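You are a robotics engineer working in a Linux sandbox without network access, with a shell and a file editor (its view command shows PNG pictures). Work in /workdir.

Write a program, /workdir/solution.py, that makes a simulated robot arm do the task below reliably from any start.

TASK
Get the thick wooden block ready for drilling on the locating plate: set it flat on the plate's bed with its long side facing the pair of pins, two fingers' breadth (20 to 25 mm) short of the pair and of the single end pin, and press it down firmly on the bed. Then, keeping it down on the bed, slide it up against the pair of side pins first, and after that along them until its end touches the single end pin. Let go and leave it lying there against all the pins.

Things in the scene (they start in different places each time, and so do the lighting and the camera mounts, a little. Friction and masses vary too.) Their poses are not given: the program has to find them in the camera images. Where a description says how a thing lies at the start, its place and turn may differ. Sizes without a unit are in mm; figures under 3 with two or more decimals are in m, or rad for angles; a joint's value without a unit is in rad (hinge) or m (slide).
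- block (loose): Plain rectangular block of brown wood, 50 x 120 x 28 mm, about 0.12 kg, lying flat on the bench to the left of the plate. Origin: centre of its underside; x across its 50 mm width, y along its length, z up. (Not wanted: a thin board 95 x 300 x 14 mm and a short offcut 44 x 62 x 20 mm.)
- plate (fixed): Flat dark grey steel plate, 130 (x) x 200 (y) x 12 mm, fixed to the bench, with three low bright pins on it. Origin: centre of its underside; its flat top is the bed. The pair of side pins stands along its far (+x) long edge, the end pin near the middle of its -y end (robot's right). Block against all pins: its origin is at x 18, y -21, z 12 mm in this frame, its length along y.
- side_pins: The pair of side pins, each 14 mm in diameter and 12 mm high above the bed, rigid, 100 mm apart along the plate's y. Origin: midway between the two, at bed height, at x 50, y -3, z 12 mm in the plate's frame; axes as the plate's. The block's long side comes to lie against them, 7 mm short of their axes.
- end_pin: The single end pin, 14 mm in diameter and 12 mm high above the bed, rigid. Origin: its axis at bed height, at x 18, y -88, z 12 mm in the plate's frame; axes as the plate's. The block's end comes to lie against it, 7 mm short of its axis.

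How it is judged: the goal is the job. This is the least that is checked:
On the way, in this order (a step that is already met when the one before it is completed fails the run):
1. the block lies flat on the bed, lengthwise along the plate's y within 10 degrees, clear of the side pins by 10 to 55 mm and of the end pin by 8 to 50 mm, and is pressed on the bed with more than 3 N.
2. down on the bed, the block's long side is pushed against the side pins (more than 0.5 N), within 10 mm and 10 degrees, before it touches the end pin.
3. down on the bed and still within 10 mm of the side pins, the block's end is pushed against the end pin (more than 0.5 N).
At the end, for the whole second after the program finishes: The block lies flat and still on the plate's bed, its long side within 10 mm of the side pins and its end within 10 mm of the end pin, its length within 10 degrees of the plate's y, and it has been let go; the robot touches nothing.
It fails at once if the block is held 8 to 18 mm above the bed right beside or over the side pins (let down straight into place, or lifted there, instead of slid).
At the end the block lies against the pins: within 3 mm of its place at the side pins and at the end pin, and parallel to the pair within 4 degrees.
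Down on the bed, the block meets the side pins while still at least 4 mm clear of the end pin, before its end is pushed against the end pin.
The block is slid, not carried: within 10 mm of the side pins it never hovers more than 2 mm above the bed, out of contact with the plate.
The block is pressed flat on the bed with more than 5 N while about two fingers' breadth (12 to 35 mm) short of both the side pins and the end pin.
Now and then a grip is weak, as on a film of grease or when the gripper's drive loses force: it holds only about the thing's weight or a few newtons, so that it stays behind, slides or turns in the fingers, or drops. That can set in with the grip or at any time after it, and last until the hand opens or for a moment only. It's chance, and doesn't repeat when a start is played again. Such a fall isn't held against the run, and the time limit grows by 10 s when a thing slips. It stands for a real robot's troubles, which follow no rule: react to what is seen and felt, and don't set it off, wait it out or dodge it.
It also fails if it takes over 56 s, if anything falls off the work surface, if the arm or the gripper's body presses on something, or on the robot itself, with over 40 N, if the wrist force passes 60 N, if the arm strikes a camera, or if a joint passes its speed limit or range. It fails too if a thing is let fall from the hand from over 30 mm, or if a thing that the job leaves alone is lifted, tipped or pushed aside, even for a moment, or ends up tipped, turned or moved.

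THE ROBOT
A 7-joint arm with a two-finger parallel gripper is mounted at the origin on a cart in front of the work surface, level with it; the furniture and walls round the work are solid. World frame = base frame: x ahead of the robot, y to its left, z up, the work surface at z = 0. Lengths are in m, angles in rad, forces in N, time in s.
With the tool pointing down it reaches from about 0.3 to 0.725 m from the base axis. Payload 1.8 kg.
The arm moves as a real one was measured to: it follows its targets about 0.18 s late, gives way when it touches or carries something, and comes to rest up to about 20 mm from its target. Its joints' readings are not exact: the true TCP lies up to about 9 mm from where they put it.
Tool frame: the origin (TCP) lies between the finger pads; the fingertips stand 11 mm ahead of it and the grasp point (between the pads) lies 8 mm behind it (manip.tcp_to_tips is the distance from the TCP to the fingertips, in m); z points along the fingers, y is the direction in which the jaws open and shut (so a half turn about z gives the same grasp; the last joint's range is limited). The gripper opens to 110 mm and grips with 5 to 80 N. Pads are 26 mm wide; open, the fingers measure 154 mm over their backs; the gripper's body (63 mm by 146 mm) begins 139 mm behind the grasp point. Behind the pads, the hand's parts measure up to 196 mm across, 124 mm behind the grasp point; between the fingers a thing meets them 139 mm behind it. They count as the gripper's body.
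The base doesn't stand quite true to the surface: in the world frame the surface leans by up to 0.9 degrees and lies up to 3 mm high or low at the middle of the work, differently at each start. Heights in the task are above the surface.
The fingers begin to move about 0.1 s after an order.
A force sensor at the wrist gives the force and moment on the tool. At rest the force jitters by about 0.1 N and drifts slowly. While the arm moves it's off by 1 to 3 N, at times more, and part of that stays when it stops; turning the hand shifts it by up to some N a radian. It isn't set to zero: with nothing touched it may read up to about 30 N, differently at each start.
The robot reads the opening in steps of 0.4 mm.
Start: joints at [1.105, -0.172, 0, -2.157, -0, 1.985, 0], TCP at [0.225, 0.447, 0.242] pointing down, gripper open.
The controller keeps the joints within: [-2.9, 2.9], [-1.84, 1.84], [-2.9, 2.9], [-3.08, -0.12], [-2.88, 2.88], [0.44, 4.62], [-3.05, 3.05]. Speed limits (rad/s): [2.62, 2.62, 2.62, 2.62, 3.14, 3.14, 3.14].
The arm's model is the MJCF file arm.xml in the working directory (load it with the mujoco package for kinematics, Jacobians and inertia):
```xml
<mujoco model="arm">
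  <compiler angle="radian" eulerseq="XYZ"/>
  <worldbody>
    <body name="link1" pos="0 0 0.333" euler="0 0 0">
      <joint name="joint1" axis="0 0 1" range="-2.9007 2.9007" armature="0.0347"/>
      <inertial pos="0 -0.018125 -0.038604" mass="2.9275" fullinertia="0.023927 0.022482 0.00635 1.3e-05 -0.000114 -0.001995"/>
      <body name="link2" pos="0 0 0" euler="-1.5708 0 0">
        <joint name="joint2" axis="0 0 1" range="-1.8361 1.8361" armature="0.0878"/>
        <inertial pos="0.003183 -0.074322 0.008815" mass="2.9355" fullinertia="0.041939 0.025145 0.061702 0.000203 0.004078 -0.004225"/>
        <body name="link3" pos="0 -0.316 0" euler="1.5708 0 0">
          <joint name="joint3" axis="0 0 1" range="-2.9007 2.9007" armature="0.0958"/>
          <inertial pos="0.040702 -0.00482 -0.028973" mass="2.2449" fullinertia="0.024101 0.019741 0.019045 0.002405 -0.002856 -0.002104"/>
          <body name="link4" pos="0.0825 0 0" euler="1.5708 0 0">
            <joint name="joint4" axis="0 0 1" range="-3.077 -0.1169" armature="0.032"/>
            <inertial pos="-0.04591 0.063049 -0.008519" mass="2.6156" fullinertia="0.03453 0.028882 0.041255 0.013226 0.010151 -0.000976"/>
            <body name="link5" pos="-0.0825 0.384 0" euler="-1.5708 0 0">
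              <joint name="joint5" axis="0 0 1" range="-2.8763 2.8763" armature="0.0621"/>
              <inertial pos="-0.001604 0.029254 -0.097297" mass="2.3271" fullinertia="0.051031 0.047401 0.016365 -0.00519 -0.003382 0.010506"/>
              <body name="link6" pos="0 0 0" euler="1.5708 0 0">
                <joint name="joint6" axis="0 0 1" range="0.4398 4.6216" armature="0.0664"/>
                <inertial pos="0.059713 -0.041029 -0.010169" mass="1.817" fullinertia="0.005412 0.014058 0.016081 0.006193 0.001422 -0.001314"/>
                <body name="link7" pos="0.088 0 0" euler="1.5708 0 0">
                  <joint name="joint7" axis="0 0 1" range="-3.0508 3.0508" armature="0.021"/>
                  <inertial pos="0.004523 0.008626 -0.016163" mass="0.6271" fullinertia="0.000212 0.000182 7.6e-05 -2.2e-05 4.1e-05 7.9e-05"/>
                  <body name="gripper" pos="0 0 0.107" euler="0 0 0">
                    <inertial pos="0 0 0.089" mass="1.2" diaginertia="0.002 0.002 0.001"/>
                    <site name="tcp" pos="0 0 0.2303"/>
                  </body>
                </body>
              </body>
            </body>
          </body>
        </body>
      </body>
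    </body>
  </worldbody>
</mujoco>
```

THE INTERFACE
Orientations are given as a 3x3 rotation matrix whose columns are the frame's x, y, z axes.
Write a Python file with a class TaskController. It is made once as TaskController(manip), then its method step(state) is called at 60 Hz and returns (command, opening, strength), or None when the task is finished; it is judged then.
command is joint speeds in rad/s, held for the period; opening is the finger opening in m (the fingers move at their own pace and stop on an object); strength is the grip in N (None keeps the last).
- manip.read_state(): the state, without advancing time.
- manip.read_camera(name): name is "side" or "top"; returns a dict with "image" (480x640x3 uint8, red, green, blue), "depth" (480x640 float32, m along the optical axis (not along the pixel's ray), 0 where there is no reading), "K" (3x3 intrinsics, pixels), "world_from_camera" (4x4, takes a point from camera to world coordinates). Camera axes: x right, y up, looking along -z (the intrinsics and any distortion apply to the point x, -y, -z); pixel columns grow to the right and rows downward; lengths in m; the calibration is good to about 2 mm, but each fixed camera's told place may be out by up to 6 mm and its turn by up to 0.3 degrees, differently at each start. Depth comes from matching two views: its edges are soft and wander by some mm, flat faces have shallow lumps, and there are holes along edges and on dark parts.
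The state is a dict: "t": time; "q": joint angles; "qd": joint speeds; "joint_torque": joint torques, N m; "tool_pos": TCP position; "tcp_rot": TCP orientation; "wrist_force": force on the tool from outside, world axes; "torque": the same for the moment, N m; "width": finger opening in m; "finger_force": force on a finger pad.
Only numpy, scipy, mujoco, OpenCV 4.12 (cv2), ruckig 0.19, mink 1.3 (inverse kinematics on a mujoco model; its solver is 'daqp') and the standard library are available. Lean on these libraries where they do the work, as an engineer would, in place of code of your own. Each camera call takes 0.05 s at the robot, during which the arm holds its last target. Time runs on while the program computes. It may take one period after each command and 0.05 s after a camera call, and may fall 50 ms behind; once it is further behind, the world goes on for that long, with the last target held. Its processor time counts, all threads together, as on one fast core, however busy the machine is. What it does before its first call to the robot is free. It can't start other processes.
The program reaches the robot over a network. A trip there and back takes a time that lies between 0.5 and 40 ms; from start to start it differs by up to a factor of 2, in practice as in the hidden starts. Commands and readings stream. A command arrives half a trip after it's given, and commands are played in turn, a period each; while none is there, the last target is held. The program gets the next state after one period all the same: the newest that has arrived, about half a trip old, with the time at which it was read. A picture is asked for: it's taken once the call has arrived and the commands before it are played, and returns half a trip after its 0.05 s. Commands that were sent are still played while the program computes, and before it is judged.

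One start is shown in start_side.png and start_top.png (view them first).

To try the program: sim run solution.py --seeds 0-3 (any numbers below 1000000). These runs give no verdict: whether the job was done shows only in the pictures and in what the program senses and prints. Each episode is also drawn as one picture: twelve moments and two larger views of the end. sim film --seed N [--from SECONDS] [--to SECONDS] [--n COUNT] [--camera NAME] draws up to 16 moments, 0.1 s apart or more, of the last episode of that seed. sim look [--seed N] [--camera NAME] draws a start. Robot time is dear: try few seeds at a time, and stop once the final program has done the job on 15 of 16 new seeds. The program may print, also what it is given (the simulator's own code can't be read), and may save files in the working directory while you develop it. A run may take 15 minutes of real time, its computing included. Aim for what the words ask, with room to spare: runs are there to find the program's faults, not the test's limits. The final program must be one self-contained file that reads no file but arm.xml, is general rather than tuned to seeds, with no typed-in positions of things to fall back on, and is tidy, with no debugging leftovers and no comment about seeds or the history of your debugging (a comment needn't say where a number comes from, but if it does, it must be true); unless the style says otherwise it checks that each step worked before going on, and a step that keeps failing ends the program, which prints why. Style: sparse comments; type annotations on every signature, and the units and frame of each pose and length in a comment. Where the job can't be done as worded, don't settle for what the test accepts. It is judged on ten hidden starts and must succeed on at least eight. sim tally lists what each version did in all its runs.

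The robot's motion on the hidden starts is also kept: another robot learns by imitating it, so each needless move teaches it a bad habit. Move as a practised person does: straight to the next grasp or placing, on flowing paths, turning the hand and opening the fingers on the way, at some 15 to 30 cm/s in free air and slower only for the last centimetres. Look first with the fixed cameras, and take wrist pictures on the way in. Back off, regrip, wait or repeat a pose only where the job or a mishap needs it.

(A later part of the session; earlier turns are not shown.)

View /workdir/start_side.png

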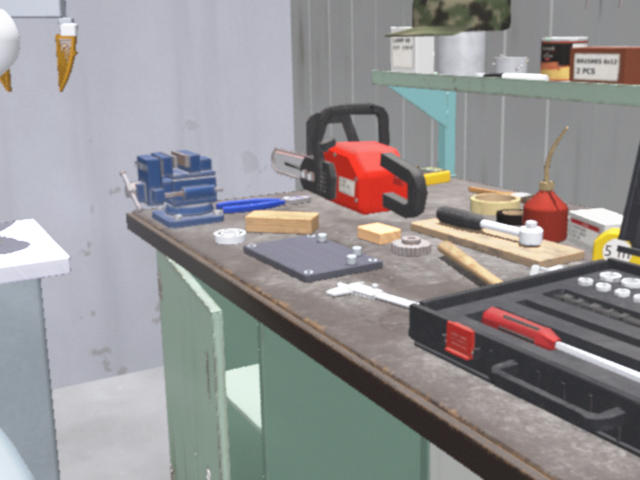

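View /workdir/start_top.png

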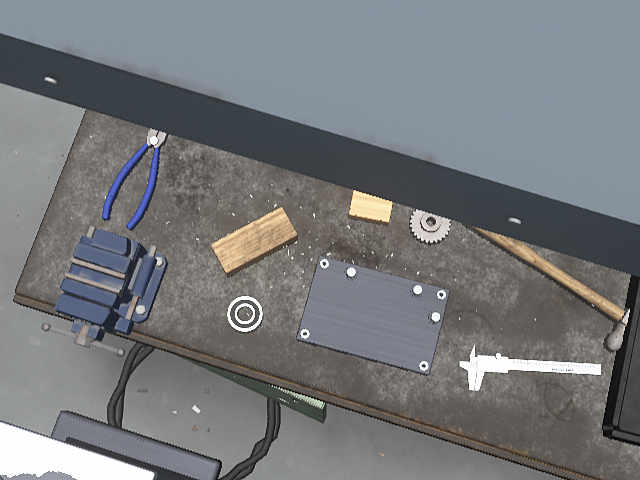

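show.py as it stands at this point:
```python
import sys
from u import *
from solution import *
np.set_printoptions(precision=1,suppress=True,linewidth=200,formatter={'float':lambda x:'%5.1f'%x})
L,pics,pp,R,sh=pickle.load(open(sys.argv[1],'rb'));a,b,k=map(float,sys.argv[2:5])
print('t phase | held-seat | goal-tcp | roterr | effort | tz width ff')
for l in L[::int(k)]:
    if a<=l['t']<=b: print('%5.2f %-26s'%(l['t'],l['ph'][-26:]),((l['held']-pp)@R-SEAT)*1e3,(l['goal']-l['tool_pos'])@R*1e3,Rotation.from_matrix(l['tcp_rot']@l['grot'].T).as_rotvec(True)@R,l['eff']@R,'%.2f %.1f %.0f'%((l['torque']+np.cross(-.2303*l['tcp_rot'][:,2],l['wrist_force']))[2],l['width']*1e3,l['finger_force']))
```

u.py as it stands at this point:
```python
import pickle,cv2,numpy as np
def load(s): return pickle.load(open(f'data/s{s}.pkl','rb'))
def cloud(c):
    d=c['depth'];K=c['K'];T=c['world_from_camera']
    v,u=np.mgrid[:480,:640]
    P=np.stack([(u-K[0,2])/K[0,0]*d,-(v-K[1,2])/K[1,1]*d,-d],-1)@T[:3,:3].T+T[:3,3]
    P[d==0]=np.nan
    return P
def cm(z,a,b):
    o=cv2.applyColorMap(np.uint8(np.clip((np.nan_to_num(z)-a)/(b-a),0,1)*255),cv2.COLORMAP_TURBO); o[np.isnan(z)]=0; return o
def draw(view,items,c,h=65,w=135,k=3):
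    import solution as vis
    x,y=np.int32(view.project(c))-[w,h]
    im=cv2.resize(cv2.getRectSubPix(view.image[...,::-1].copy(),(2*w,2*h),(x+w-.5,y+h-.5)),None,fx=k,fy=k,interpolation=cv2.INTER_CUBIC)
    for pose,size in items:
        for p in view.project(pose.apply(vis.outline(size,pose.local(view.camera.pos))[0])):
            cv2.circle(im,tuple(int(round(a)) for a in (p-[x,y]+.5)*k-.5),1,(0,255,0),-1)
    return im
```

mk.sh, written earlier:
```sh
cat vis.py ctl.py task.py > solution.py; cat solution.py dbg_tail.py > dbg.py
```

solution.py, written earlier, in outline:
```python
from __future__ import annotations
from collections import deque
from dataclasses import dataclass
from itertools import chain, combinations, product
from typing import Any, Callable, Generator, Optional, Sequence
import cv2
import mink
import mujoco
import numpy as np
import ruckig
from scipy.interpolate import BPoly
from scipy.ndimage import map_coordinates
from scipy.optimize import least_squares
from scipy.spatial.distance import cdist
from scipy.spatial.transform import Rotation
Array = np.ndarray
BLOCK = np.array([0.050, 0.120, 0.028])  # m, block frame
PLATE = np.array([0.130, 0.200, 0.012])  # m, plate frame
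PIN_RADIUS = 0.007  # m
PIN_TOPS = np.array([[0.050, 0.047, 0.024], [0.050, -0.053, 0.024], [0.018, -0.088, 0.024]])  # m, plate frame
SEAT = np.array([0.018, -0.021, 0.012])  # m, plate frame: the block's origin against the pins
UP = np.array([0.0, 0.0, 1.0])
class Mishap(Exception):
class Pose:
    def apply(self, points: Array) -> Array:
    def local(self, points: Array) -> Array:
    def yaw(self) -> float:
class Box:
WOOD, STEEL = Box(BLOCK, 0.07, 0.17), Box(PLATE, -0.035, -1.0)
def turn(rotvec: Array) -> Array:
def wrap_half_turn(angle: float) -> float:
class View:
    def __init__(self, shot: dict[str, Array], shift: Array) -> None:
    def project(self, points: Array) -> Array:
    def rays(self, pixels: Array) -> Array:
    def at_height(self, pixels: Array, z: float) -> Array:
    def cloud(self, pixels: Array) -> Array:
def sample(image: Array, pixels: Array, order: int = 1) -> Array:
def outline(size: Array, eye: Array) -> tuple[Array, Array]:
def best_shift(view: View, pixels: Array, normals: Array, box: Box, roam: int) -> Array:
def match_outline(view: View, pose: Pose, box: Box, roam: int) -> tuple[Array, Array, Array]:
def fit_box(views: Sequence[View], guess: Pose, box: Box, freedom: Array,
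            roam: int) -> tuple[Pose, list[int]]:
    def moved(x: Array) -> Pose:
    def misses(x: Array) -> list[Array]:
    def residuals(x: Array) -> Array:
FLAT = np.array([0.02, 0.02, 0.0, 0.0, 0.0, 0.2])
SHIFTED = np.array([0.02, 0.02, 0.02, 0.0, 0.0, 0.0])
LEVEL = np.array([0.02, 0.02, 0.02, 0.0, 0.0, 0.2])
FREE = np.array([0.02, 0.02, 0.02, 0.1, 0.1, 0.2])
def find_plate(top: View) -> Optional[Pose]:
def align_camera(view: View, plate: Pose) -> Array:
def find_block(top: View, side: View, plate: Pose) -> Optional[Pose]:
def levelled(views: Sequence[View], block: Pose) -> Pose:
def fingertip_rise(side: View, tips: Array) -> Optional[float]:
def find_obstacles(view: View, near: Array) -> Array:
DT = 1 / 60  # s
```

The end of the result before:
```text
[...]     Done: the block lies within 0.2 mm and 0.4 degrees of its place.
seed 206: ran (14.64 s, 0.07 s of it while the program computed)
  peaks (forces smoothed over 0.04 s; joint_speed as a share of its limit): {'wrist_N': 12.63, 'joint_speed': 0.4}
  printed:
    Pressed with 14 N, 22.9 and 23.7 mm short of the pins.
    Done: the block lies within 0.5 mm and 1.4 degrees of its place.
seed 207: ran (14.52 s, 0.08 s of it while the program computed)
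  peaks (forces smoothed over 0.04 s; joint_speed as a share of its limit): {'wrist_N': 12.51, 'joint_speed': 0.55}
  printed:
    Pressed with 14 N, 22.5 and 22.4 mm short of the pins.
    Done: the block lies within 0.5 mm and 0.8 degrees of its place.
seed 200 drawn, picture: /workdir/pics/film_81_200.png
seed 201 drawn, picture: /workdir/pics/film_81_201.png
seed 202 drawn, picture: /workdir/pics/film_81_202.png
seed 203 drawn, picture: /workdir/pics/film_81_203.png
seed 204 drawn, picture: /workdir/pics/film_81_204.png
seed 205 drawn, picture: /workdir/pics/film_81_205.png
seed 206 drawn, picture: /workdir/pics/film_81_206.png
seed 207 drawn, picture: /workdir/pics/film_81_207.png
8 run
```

```bash
cd /workdir; sim run solution.py --seeds 208-215 | grep -v drawn; sim tally | tail -8; python - <<'E'
import cv2,glob,numpy as np,ast
I=[cv2.imread(glob.glob(f'pics/film_*_{s}.png')[0])[820:1000,720:1040] for s in range(200,216)]
I=[cv2.resize(cv2.convertScaleAbs(i,alpha=1.6),None,fx=1.25,fy=1.25) for i in I]
cv2.imwrite('m.png',np.vstack([np.hstack(I[i:i+4]) for i in range(0,16,4)]))
src=open('solution.py').read();t=ast.parse(src)
for n in ast.walk(t):
    if isinstance(n,ast.FunctionDef):
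        if n.returns is None or any(a.annotation is None and a.arg!='self' for a in n.args.args):print('unannotated',n.name)
        if src.count(n.name)<2:print('unused',n.name)
E
grep -niE "seed|debug|pickle|open\(" solution.py; wc -l solution.py
```

View /workdir/m.png

```text
seed 208: ran (31.98 s, 0.07 s of it while the program computed)
  peaks (forces smoothed over 0.04 s; joint_speed as a share of its limit): {'wrist_N': 58.19, 'joint_speed': 0.29}
  printed:
    4.1 s: a finger landed on something
    Pressed with 13 N, 20.7 and 21.4 mm short of the pins.
    23.9 s: the block lies 3.8 mm and 0.6 degrees out of place
    Done: the block lies within 0.5 mm and 0.6 degrees of its place.
seed 209: ran (14.6 s, 0.07 s of it while the program computed)
  peaks (forces smoothed over 0.04 s; joint_speed as a share of its limit): {'wrist_N': 12.71, 'joint_speed': 0.38}
  printed:
    Pressed with 14 N, 22.3 and 23.4 mm short of the pins.
    Done: the block lies within 0.3 mm and 0.8 degrees of its place.
seed 210: ran (14.83 s, 0.07 s of it while the program computed)
  peaks (forces smoothed over 0.04 s; joint_speed as a share of its limit): {'wrist_N': 12.03, 'joint_speed': 0.28}
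  printed:
    Pressed with 13 N, 22.4 and 23.0 mm short of the pins.
    Done: the block lies within 0.2 mm and 0.5 degrees of its place.
seed 211: ran (14.28 s, 0.07 s of it while the program computed)
  peaks (forces smoothed over 0.04 s; joint_speed as a share of its limit): {'wrist_N': 12.98, 'joint_speed': 0.38}
  printed:
    Pressed with 14 N, 22.3 and 23.3 mm short of the pins.
    Done: the block lies within 0.6 mm and 0.4 degrees of its place.
seed 212: ran (14.78 s, 0.07 s of it while the program computed)
  peaks (forces smoothed over 0.04 s; joint_speed as a share of its limit): {'wrist_N': 12.4, 'joint_speed': 0.5}
  printed:
    Pressed with 13 N, 21.5 and 22.4 mm short of the pins.
    Done: the block lies within 0.2 mm and 0.8 degrees of its place.
seed 213: ran (14.58 s, 0.07 s of it while the program computed)
  peaks (forces smoothed over 0.04 s; joint_speed as a share of its limit): {'wrist_N': 12.89, 'joint_speed': 0.24}
  printed:
    Pressed with 14 N, 23.1 and 23.2 mm short of the pins.
    Done: the block lies within 0.2 mm and 0.6 degrees of its place.
seed 214: ran (14.66 s, 0.07 s of it while the program computed)
  peaks (forces smoothed over 0.04 s; joint_speed as a share of its limit): {'wrist_N': 13.28, 'joint_speed': 0.51}
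  printed:
    Pressed with 14 N, 22.0 and 23.3 mm short of the pins.
    Done: the block lies within 0.3 mm and 0.6 degrees of its place.
seed 215: ran (14.61 s, 0.07 s of it while the program computed)
  peaks (forces smoothed over 0.04 s; joint_speed as a share of its limit): {'wrist_N': 12.54, 'joint_speed': 0.43}
  printed:
    Pressed with 14 N, 22.8 and 23.3 mm short of the pins.
    Done: the block lies within 0.2 mm and 0.6 degrees of its place.
8 run
version 9, flt.py: 2 runs, on seeds 6-7; peak wrist force 15 N, highest fall 0 mm, largest shift of a thing to be left alone 0 mm
version 10, flt.py: 1 runs, on seeds 37; peak wrist force 16 N, highest fall 0 mm, largest shift of a thing to be left alone 0 mm
version 11, dbg.py: 2 runs, on seeds 28,31; peak wrist force 13 N, highest fall 0 mm, largest shift of a thing to be left alone 0 mm
version 12, flt.py: 1 runs, on seeds 37; peak wrist force 12 N, highest fall 0 mm, largest shift of a thing to be left alone 0 mm
version 13, flt.py: 1 runs, on seeds 31; peak wrist force 12 N, highest fall 0 mm, largest shift of a thing to be left alone 0 mm
version 14, solution.py: 8 runs, on seeds 100-107; peak wrist force 17 N, highest fall 0 mm, largest shift of a thing to be left alone 0 mm
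version 15, dbg.py: 1 runs, on seeds 107; peak wrist force 15 N, highest fall 0 mm, largest shift of a thing to be left alone 0 mm
version 16, solution.py as it stands: 17 runs, on seeds 107,200-215; peak wrist force 58 N, highest fall 0 mm, largest shift of a thing to be left alone 23 mm
864 solution.py
```

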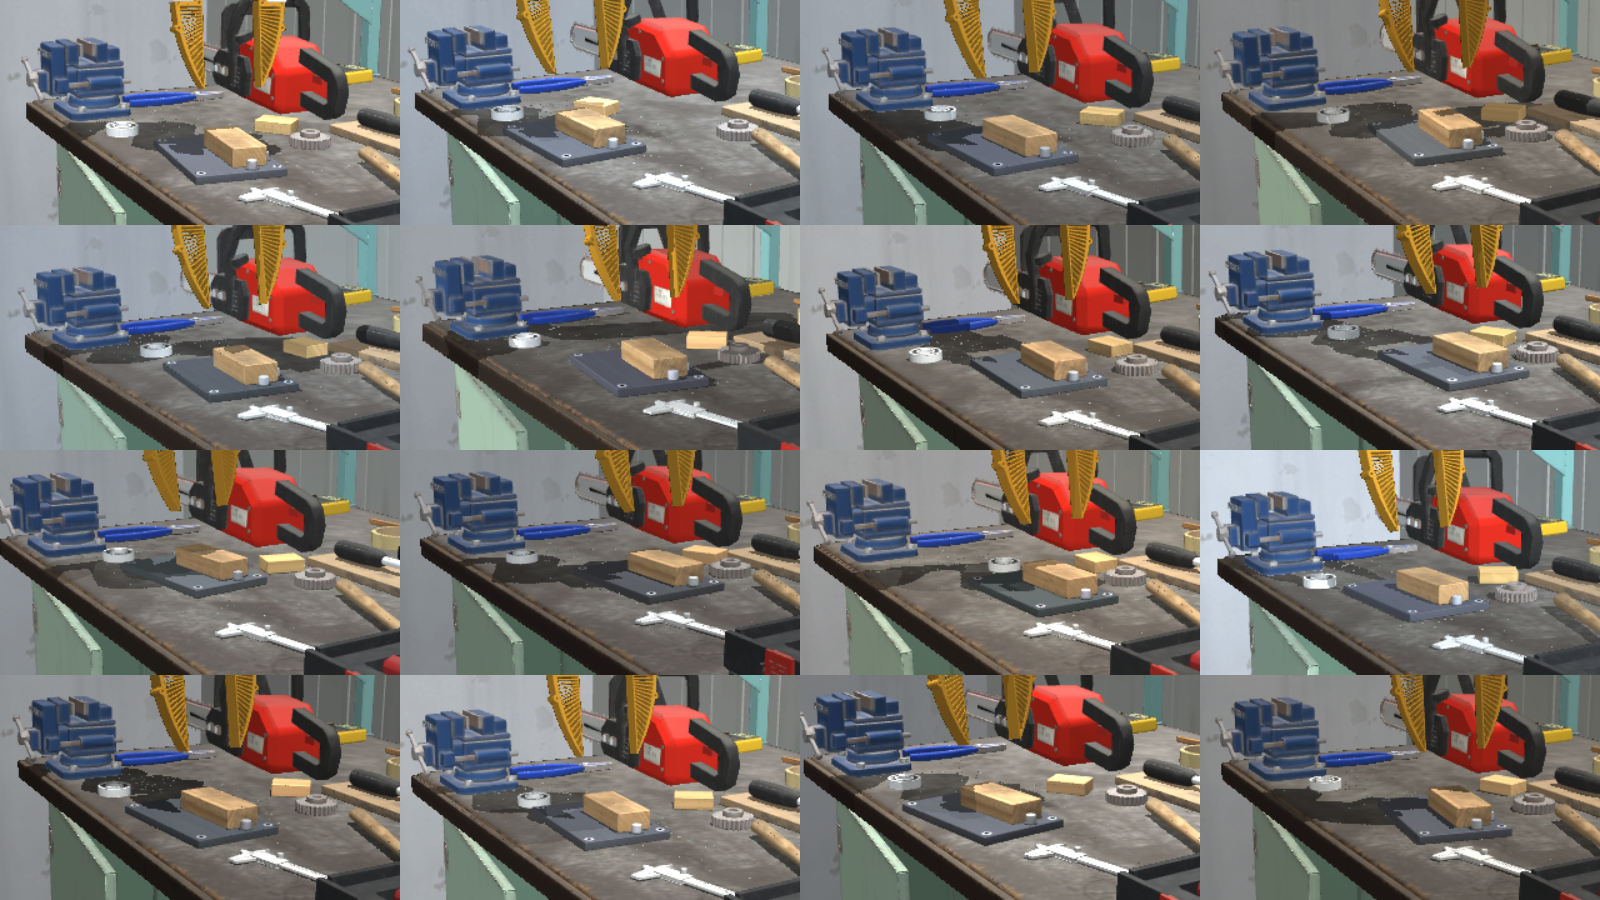

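```bash
cd /workdir; cp pics/film_*_208.png a208.png; sim tally | head -9; sh mk.sh; sim run dbg.py --seeds 208 | tee o.txt; F=$(grep -o 'data/r.*pkl' o.txt); cp $F data/k208.pkl; python show.py $F 2.6 5 4; python - <<'E'
from u import *
from solution import *
L,pics,pp,R,sh=pickle.load(open('data/k208.pkl','rb'));P=Pose(pp,R)
top,side=View(pics[0][2],0),View(pics[1][2],sh);b=levelled((top,side),find_block(top,side,P))
cv2.imwrite('m.png',np.vstack([np.hstack([draw(View(pics[i][2],sh*(pics[i][1]=='side')),[(b,BLOCK),(P,PLATE)],b.pos+UP*.04,h=90,w=130) for i in r]) for r in((0,1),(3,2))]))
E
```

View /workdir/m.png

View /workdir/a208.png

```text
versions 1-4: 14 runs
version 5, dbg.py: 6 runs, on seeds 2-7; peak wrist force 13 N, highest fall 0 mm, largest shift of a thing to be left alone 0 mm
version 6, flt.py: 6 runs, on seeds 0-5; peak wrist force 18 N, highest fall 24 mm, largest shift of a thing to be left alone 0 mm
version 7, flt.py: 2 runs, on seeds 6-7; peak wrist force 17 N, highest fall 0 mm, largest shift of a thing to be left alone 0 mm
version 8, sv.py: 28 runs, on seeds 10-37; peak wrist force 0 N, highest fall 0 mm, largest shift of a thing to be left alone 0 mm
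version 9, flt.py: 2 runs, on seeds 6-7; peak wrist force 15 N, highest fall 0 mm, largest shift of a thing to be left alone 0 mm
version 10, flt.py: 1 runs, on seeds 37; peak wrist force 16 N, highest fall 0 mm, largest shift of a thing to be left alone 0 mm
version 11, dbg.py: 2 runs, on seeds 28,31; peak wrist force 13 N, highest fall 0 mm, largest shift of a thing to be left alone 0 mm
version 12, flt.py: 1 runs, on seeds 37; peak wrist force 12 N, highest fall 0 mm, largest shift of a thing to be left alone 0 mm
seed 208: ran (32.1 s, 0.19 s of it while the program computed)
  peaks (forces smoothed over 0.04 s; joint_speed as a share of its limit): {'wrist_N': 58.19, 'joint_speed': 0.29}
  printed:
    block [ 615.3 -181.2    0.4] yaw 19 tilt 0 roll 0.00 clr 4
    3.6 hand_eye [ 4.0 -1.0  8.0] moved 0.8
    4.1 s: a finger landed on something
    4.6 recover/let_go: guess [109.0 113.6 -12.0] [ 0.0  0.0 11.2] seen None [15, 55] tips over bed 33.4
    block [ 615.3 -181.1    0.3] yaw 19 tilt 0 roll 0.00 clr 0
    7.4 hand_eye [ 4.0 -1.0  7.9] moved -11.3
    11.5 carry: guess [-6.6 27.4  8.8] [ 0.3 -0.4  0.4] seen [-2.8 29.3  6.3] [ 7.0 -1.2  1.5] [45, 72] tips over bed 28.1
    13.2 press: guess [-19.3  17.7  -2.5] [-0.2 -0.1 -0.1] seen [-21.5  13.1  -1.3] [-0.1  0.6 -0.2] [46, 72] tips over bed 18.7
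    15.9 press: guess [-19.9  18.0  -1.4] [-0.3 -0.1  0.2] seen [-20.1  17.9  -1.2] [-0.0  0.6  0.3] [46, 71] tips over bed 19.5
    18.5 press: guess [-20.8  21.6  -1.3] [-0.1 -0.2  0.1] seen [-20.7  21.4  -1.2] [-0.1  0.4 -0.0] [48, 72] tips over bed 19.0
    Pressed with 13 N, 20.7 and 21.4 mm short of the pins.
    23.9 withdraw/settle: guess [-0.0  0.0  0.0] [0.0 0.0 0.0] seen [-3.8  0.5 -1.5] [-0.1  0.5 -0.6] [67, 85] tips over bed 110.2
    23.9 s: the block lies 3.8 mm and 0.6 degrees out of place
    24.5 recover/let_go: guess [-4.5 -1.0 -0.0] [ 0.0  0.0 -0.0] seen [-3.8  0.5 -1.5] [-0.1  0.5 -0.6] [67, 83] tips over bed 100.8
    block [ 519.2 -308.6   10.5] yaw 7 tilt 0 roll 0.00 clr 113
    25.7 hand_eye [ 2.4 -1.2  6.8] moved -0.8
    27.0 grasp/hold: guess [-2.8  0.6 -1.5] [ 0.0 -0.0 -0.6] seen [-3.3  0.6 -1.4] [-0.0  0.4 -0.2] [46, 62] tips over bed 8.5
    30.7 withdraw/settle: guess [-0.0  0.0  0.0] [0.0 0.0 0.0] seen [ 0.3  0.5 -1.5] [-0.1  0.5 -0.6] [65, 84] tips over bed 99.3
    Done: the block lies within 0.5 mm and 0.6 degrees of its place.
    data/r_502_290.pkl
seed 208 drawn, picture: /workdir/pics/film_90_208.png
1 run
t phase | held-seat | goal-tcp | roterr | effort | tz width ff
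 2.66 grasp/approach             [ 45.7 249.0 210.7] [ 31.1 -54.8 -10.4] [  1.3  -0.5  -4.0] [ -0.2   1.0   0.0] 0.13 84.2 0
 2.73 grasp/approach             [ 53.6 231.4 207.6] [ 30.9 -54.3 -14.2] [  1.3  -0.5  -3.9] [ -0.2  -0.0  -0.4] 0.13 84.2 0
 2.79 grasp/approach             [ 61.5 213.9 203.8] [ 30.4 -53.0 -19.5] [  1.3  -0.5  -3.8] [ -0.2  -0.1   0.0] 0.12 84.2 0
 2.86 grasp/approach             [ 69.3 196.7 198.8] [ 29.1 -50.2 -26.6] [  1.2  -0.5  -3.6] [ -0.1  -0.0   0.1] 0.13 84.2 0
 2.92 grasp/approach             [ 77.0 179.8 192.3] [ 26.7 -45.0 -35.5] [  1.1  -0.6  -3.3] [  0.1   0.4  -0.5] 0.13 84.2 0
 2.99 grasp/approach             [ 84.4 163.8 183.7] [ 22.9 -37.1 -44.8] [  1.0  -0.6  -2.7] [  0.1   0.6  -0.8] 0.22 84.2 0
 3.06 grasp/approach             [ 91.2 149.3 172.4] [ 18.3 -27.4 -52.7] [  0.8  -0.6  -2.2] [  0.5  -0.1   0.2] 0.18 84.2 0
 3.12 grasp/approach             [ 97.0 137.0 157.8] [ 13.7 -17.8 -57.2] [  0.6  -0.5  -1.6] [ -0.8  -0.3   0.6] 0.17 84.2 0
 3.19 grasp/approach             [101.5 127.8 140.1] [  9.8  -9.9 -57.1] [  0.4  -0.5  -1.2] [ -0.2  -0.5  -0.5] 0.15 84.2 0
 3.26 grasp/approach             [104.8 121.7 120.4] [  6.8  -4.3 -52.2] [  0.3  -0.4  -0.9] [  0.2  -0.1  -0.1] 0.17 84.2 0
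 3.33 grasp/approach             [107.4 118.3 100.1] [  4.3  -1.2 -43.6] [  0.3  -0.1  -0.4] [ -0.1   0.3   0.7] 0.15 84.2 0
 3.39 grasp/approach             [109.5 117.1  80.7] [  2.2  -0.1 -32.8] [  0.3   0.1  -0.0] [ -0.5   0.5   1.1] 0.17 84.2 0
 3.46 grasp/approach             [107.8 117.5  63.5] [  3.9  -0.5 -21.5] [  0.4   0.6   0.0] [  3.9  -1.9  -3.0] 0.25 83.8 6
 3.52 grasp/approach             [103.9 118.0  52.6] [  7.8  -1.0 -14.0] [  0.4   1.1  -0.0] [  6.2  -2.3  -7.7] 0.64 83.8 19
 3.66 grasp/approach             [103.4 117.9  52.5] [  8.4  -0.9 -14.2] [  0.2   0.7   0.0] [ -3.6   1.7   3.3] 0.33 83.8 7
 3.73 grasp/approach             [103.7 117.8  52.4] [  8.1  -0.8 -15.4] [  0.1   0.6   0.0] [ -0.7   0.3   0.7] 0.41 83.8 9
 3.79 grasp/approach             [103.7 117.8  52.4] [  8.1  -0.8 -18.5] [  0.1   0.6   0.0] [  1.3  -0.7  -1.5] 0.40 83.8 9
 3.86 grasp/approach             [103.7 117.7  52.4] [  8.1  -0.7 -22.4] [  0.1   0.6   0.0] [ -0.1  -0.0   0.1] 0.40 83.8 9
 3.92 grasp/approach             [103.7 117.7  52.4] [  8.1  -0.7 -26.5] [  0.1   0.6   0.0] [  0.1  -0.1  -0.0] 0.42 83.8 9
 3.99 grasp/approach             [103.7 117.6  52.1] [  8.0  -0.6 -30.1] [  0.0   0.6   0.0] [  0.9  -0.3  -1.9] 0.44 83.8 10
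 4.06 grasp/approach             [103.9 117.5  51.8] [  7.9  -0.5 -32.9] [ -0.1   0.5   0.0] [  2.9  -1.1  -5.2] 0.51 83.8 12
 4.12 recover/let_go/relax       [104.1 117.3  51.5] [  7.6  -0.3 -32.6] [ -0.2   0.5   0.1] [  5.5  -1.8  -9.2] 0.61 83.8 14
 4.19 recover/let_go/relax       [104.3 117.2  51.3] [  7.5  -0.2 -32.4] [ -0.2   0.4   0.1] [  7.6  -2.7 -12.4] 0.65 83.8 16
 4.26 recover/let_go/relax       [104.3 117.1  51.5] [  7.5  -0.1 -32.7] [ -0.3   0.4   0.1] [  6.7  -2.4 -10.5] 0.59 83.8 13
 4.33 recover/let_go/relax       [104.2 117.2  51.9] [  7.6  -0.2 -33.0] [ -0.3   0.3   0.1] [  3.6  -1.4  -5.6] 0.48 83.8 10
 4.39 recover/let_go/relax       [104.0 117.3  52.3] [  7.8  -0.3 -33.4] [ -0.3   0.3   0.1] [ -0.2  -0.0   0.6] 0.36 83.8 7
 4.46 recover/let_go/relax       [103.7 117.3  52.7] [  8.0  -0.3 -33.8] [ -0.3   0.3   0.1] [ -3.8   1.5   5.8] 0.27 83.8 4
 4.53 recover/move               [103.6 117.4  52.8] [ -0.0  -0.0  -0.0] [ -0.0  -0.0   0.0] [ -6.0   2.4   8.9] 0.22 83.8 3
 4.71 recover/move               [103.5 117.4  52.8] [  0.0   0.0   0.4] [ -0.0   0.0  -0.0] [ -6.2   2.4   8.9] 0.22 83.8 3
 4.78 recover/move               [103.6 117.4  52.8] [  0.0   0.0   2.2] [ -0.0  -0.0  -0.0] [ -6.2   2.5   8.8] 0.24 83.8 3
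 4.84 recover/move               [103.5 117.4  52.9] [  0.1   0.0   6.6] [ -0.0   0.0  -0.0] [ -6.4   2.5   9.2] 0.22 83.8 3
 4.91 recover/move               [103.2 117.3  53.3] [  0.3   0.3  13.8] [ -0.0   0.0  -0.0] [ -7.6   2.6  10.6] 0.22 83.8 2
 4.97 recover/move               [102.9 117.3  54.1] [  0.6   0.8  23.7] [ -0.0   0.1  -0.0] [ -9.3   2.5  13.0] 0.22 84.2 1
```

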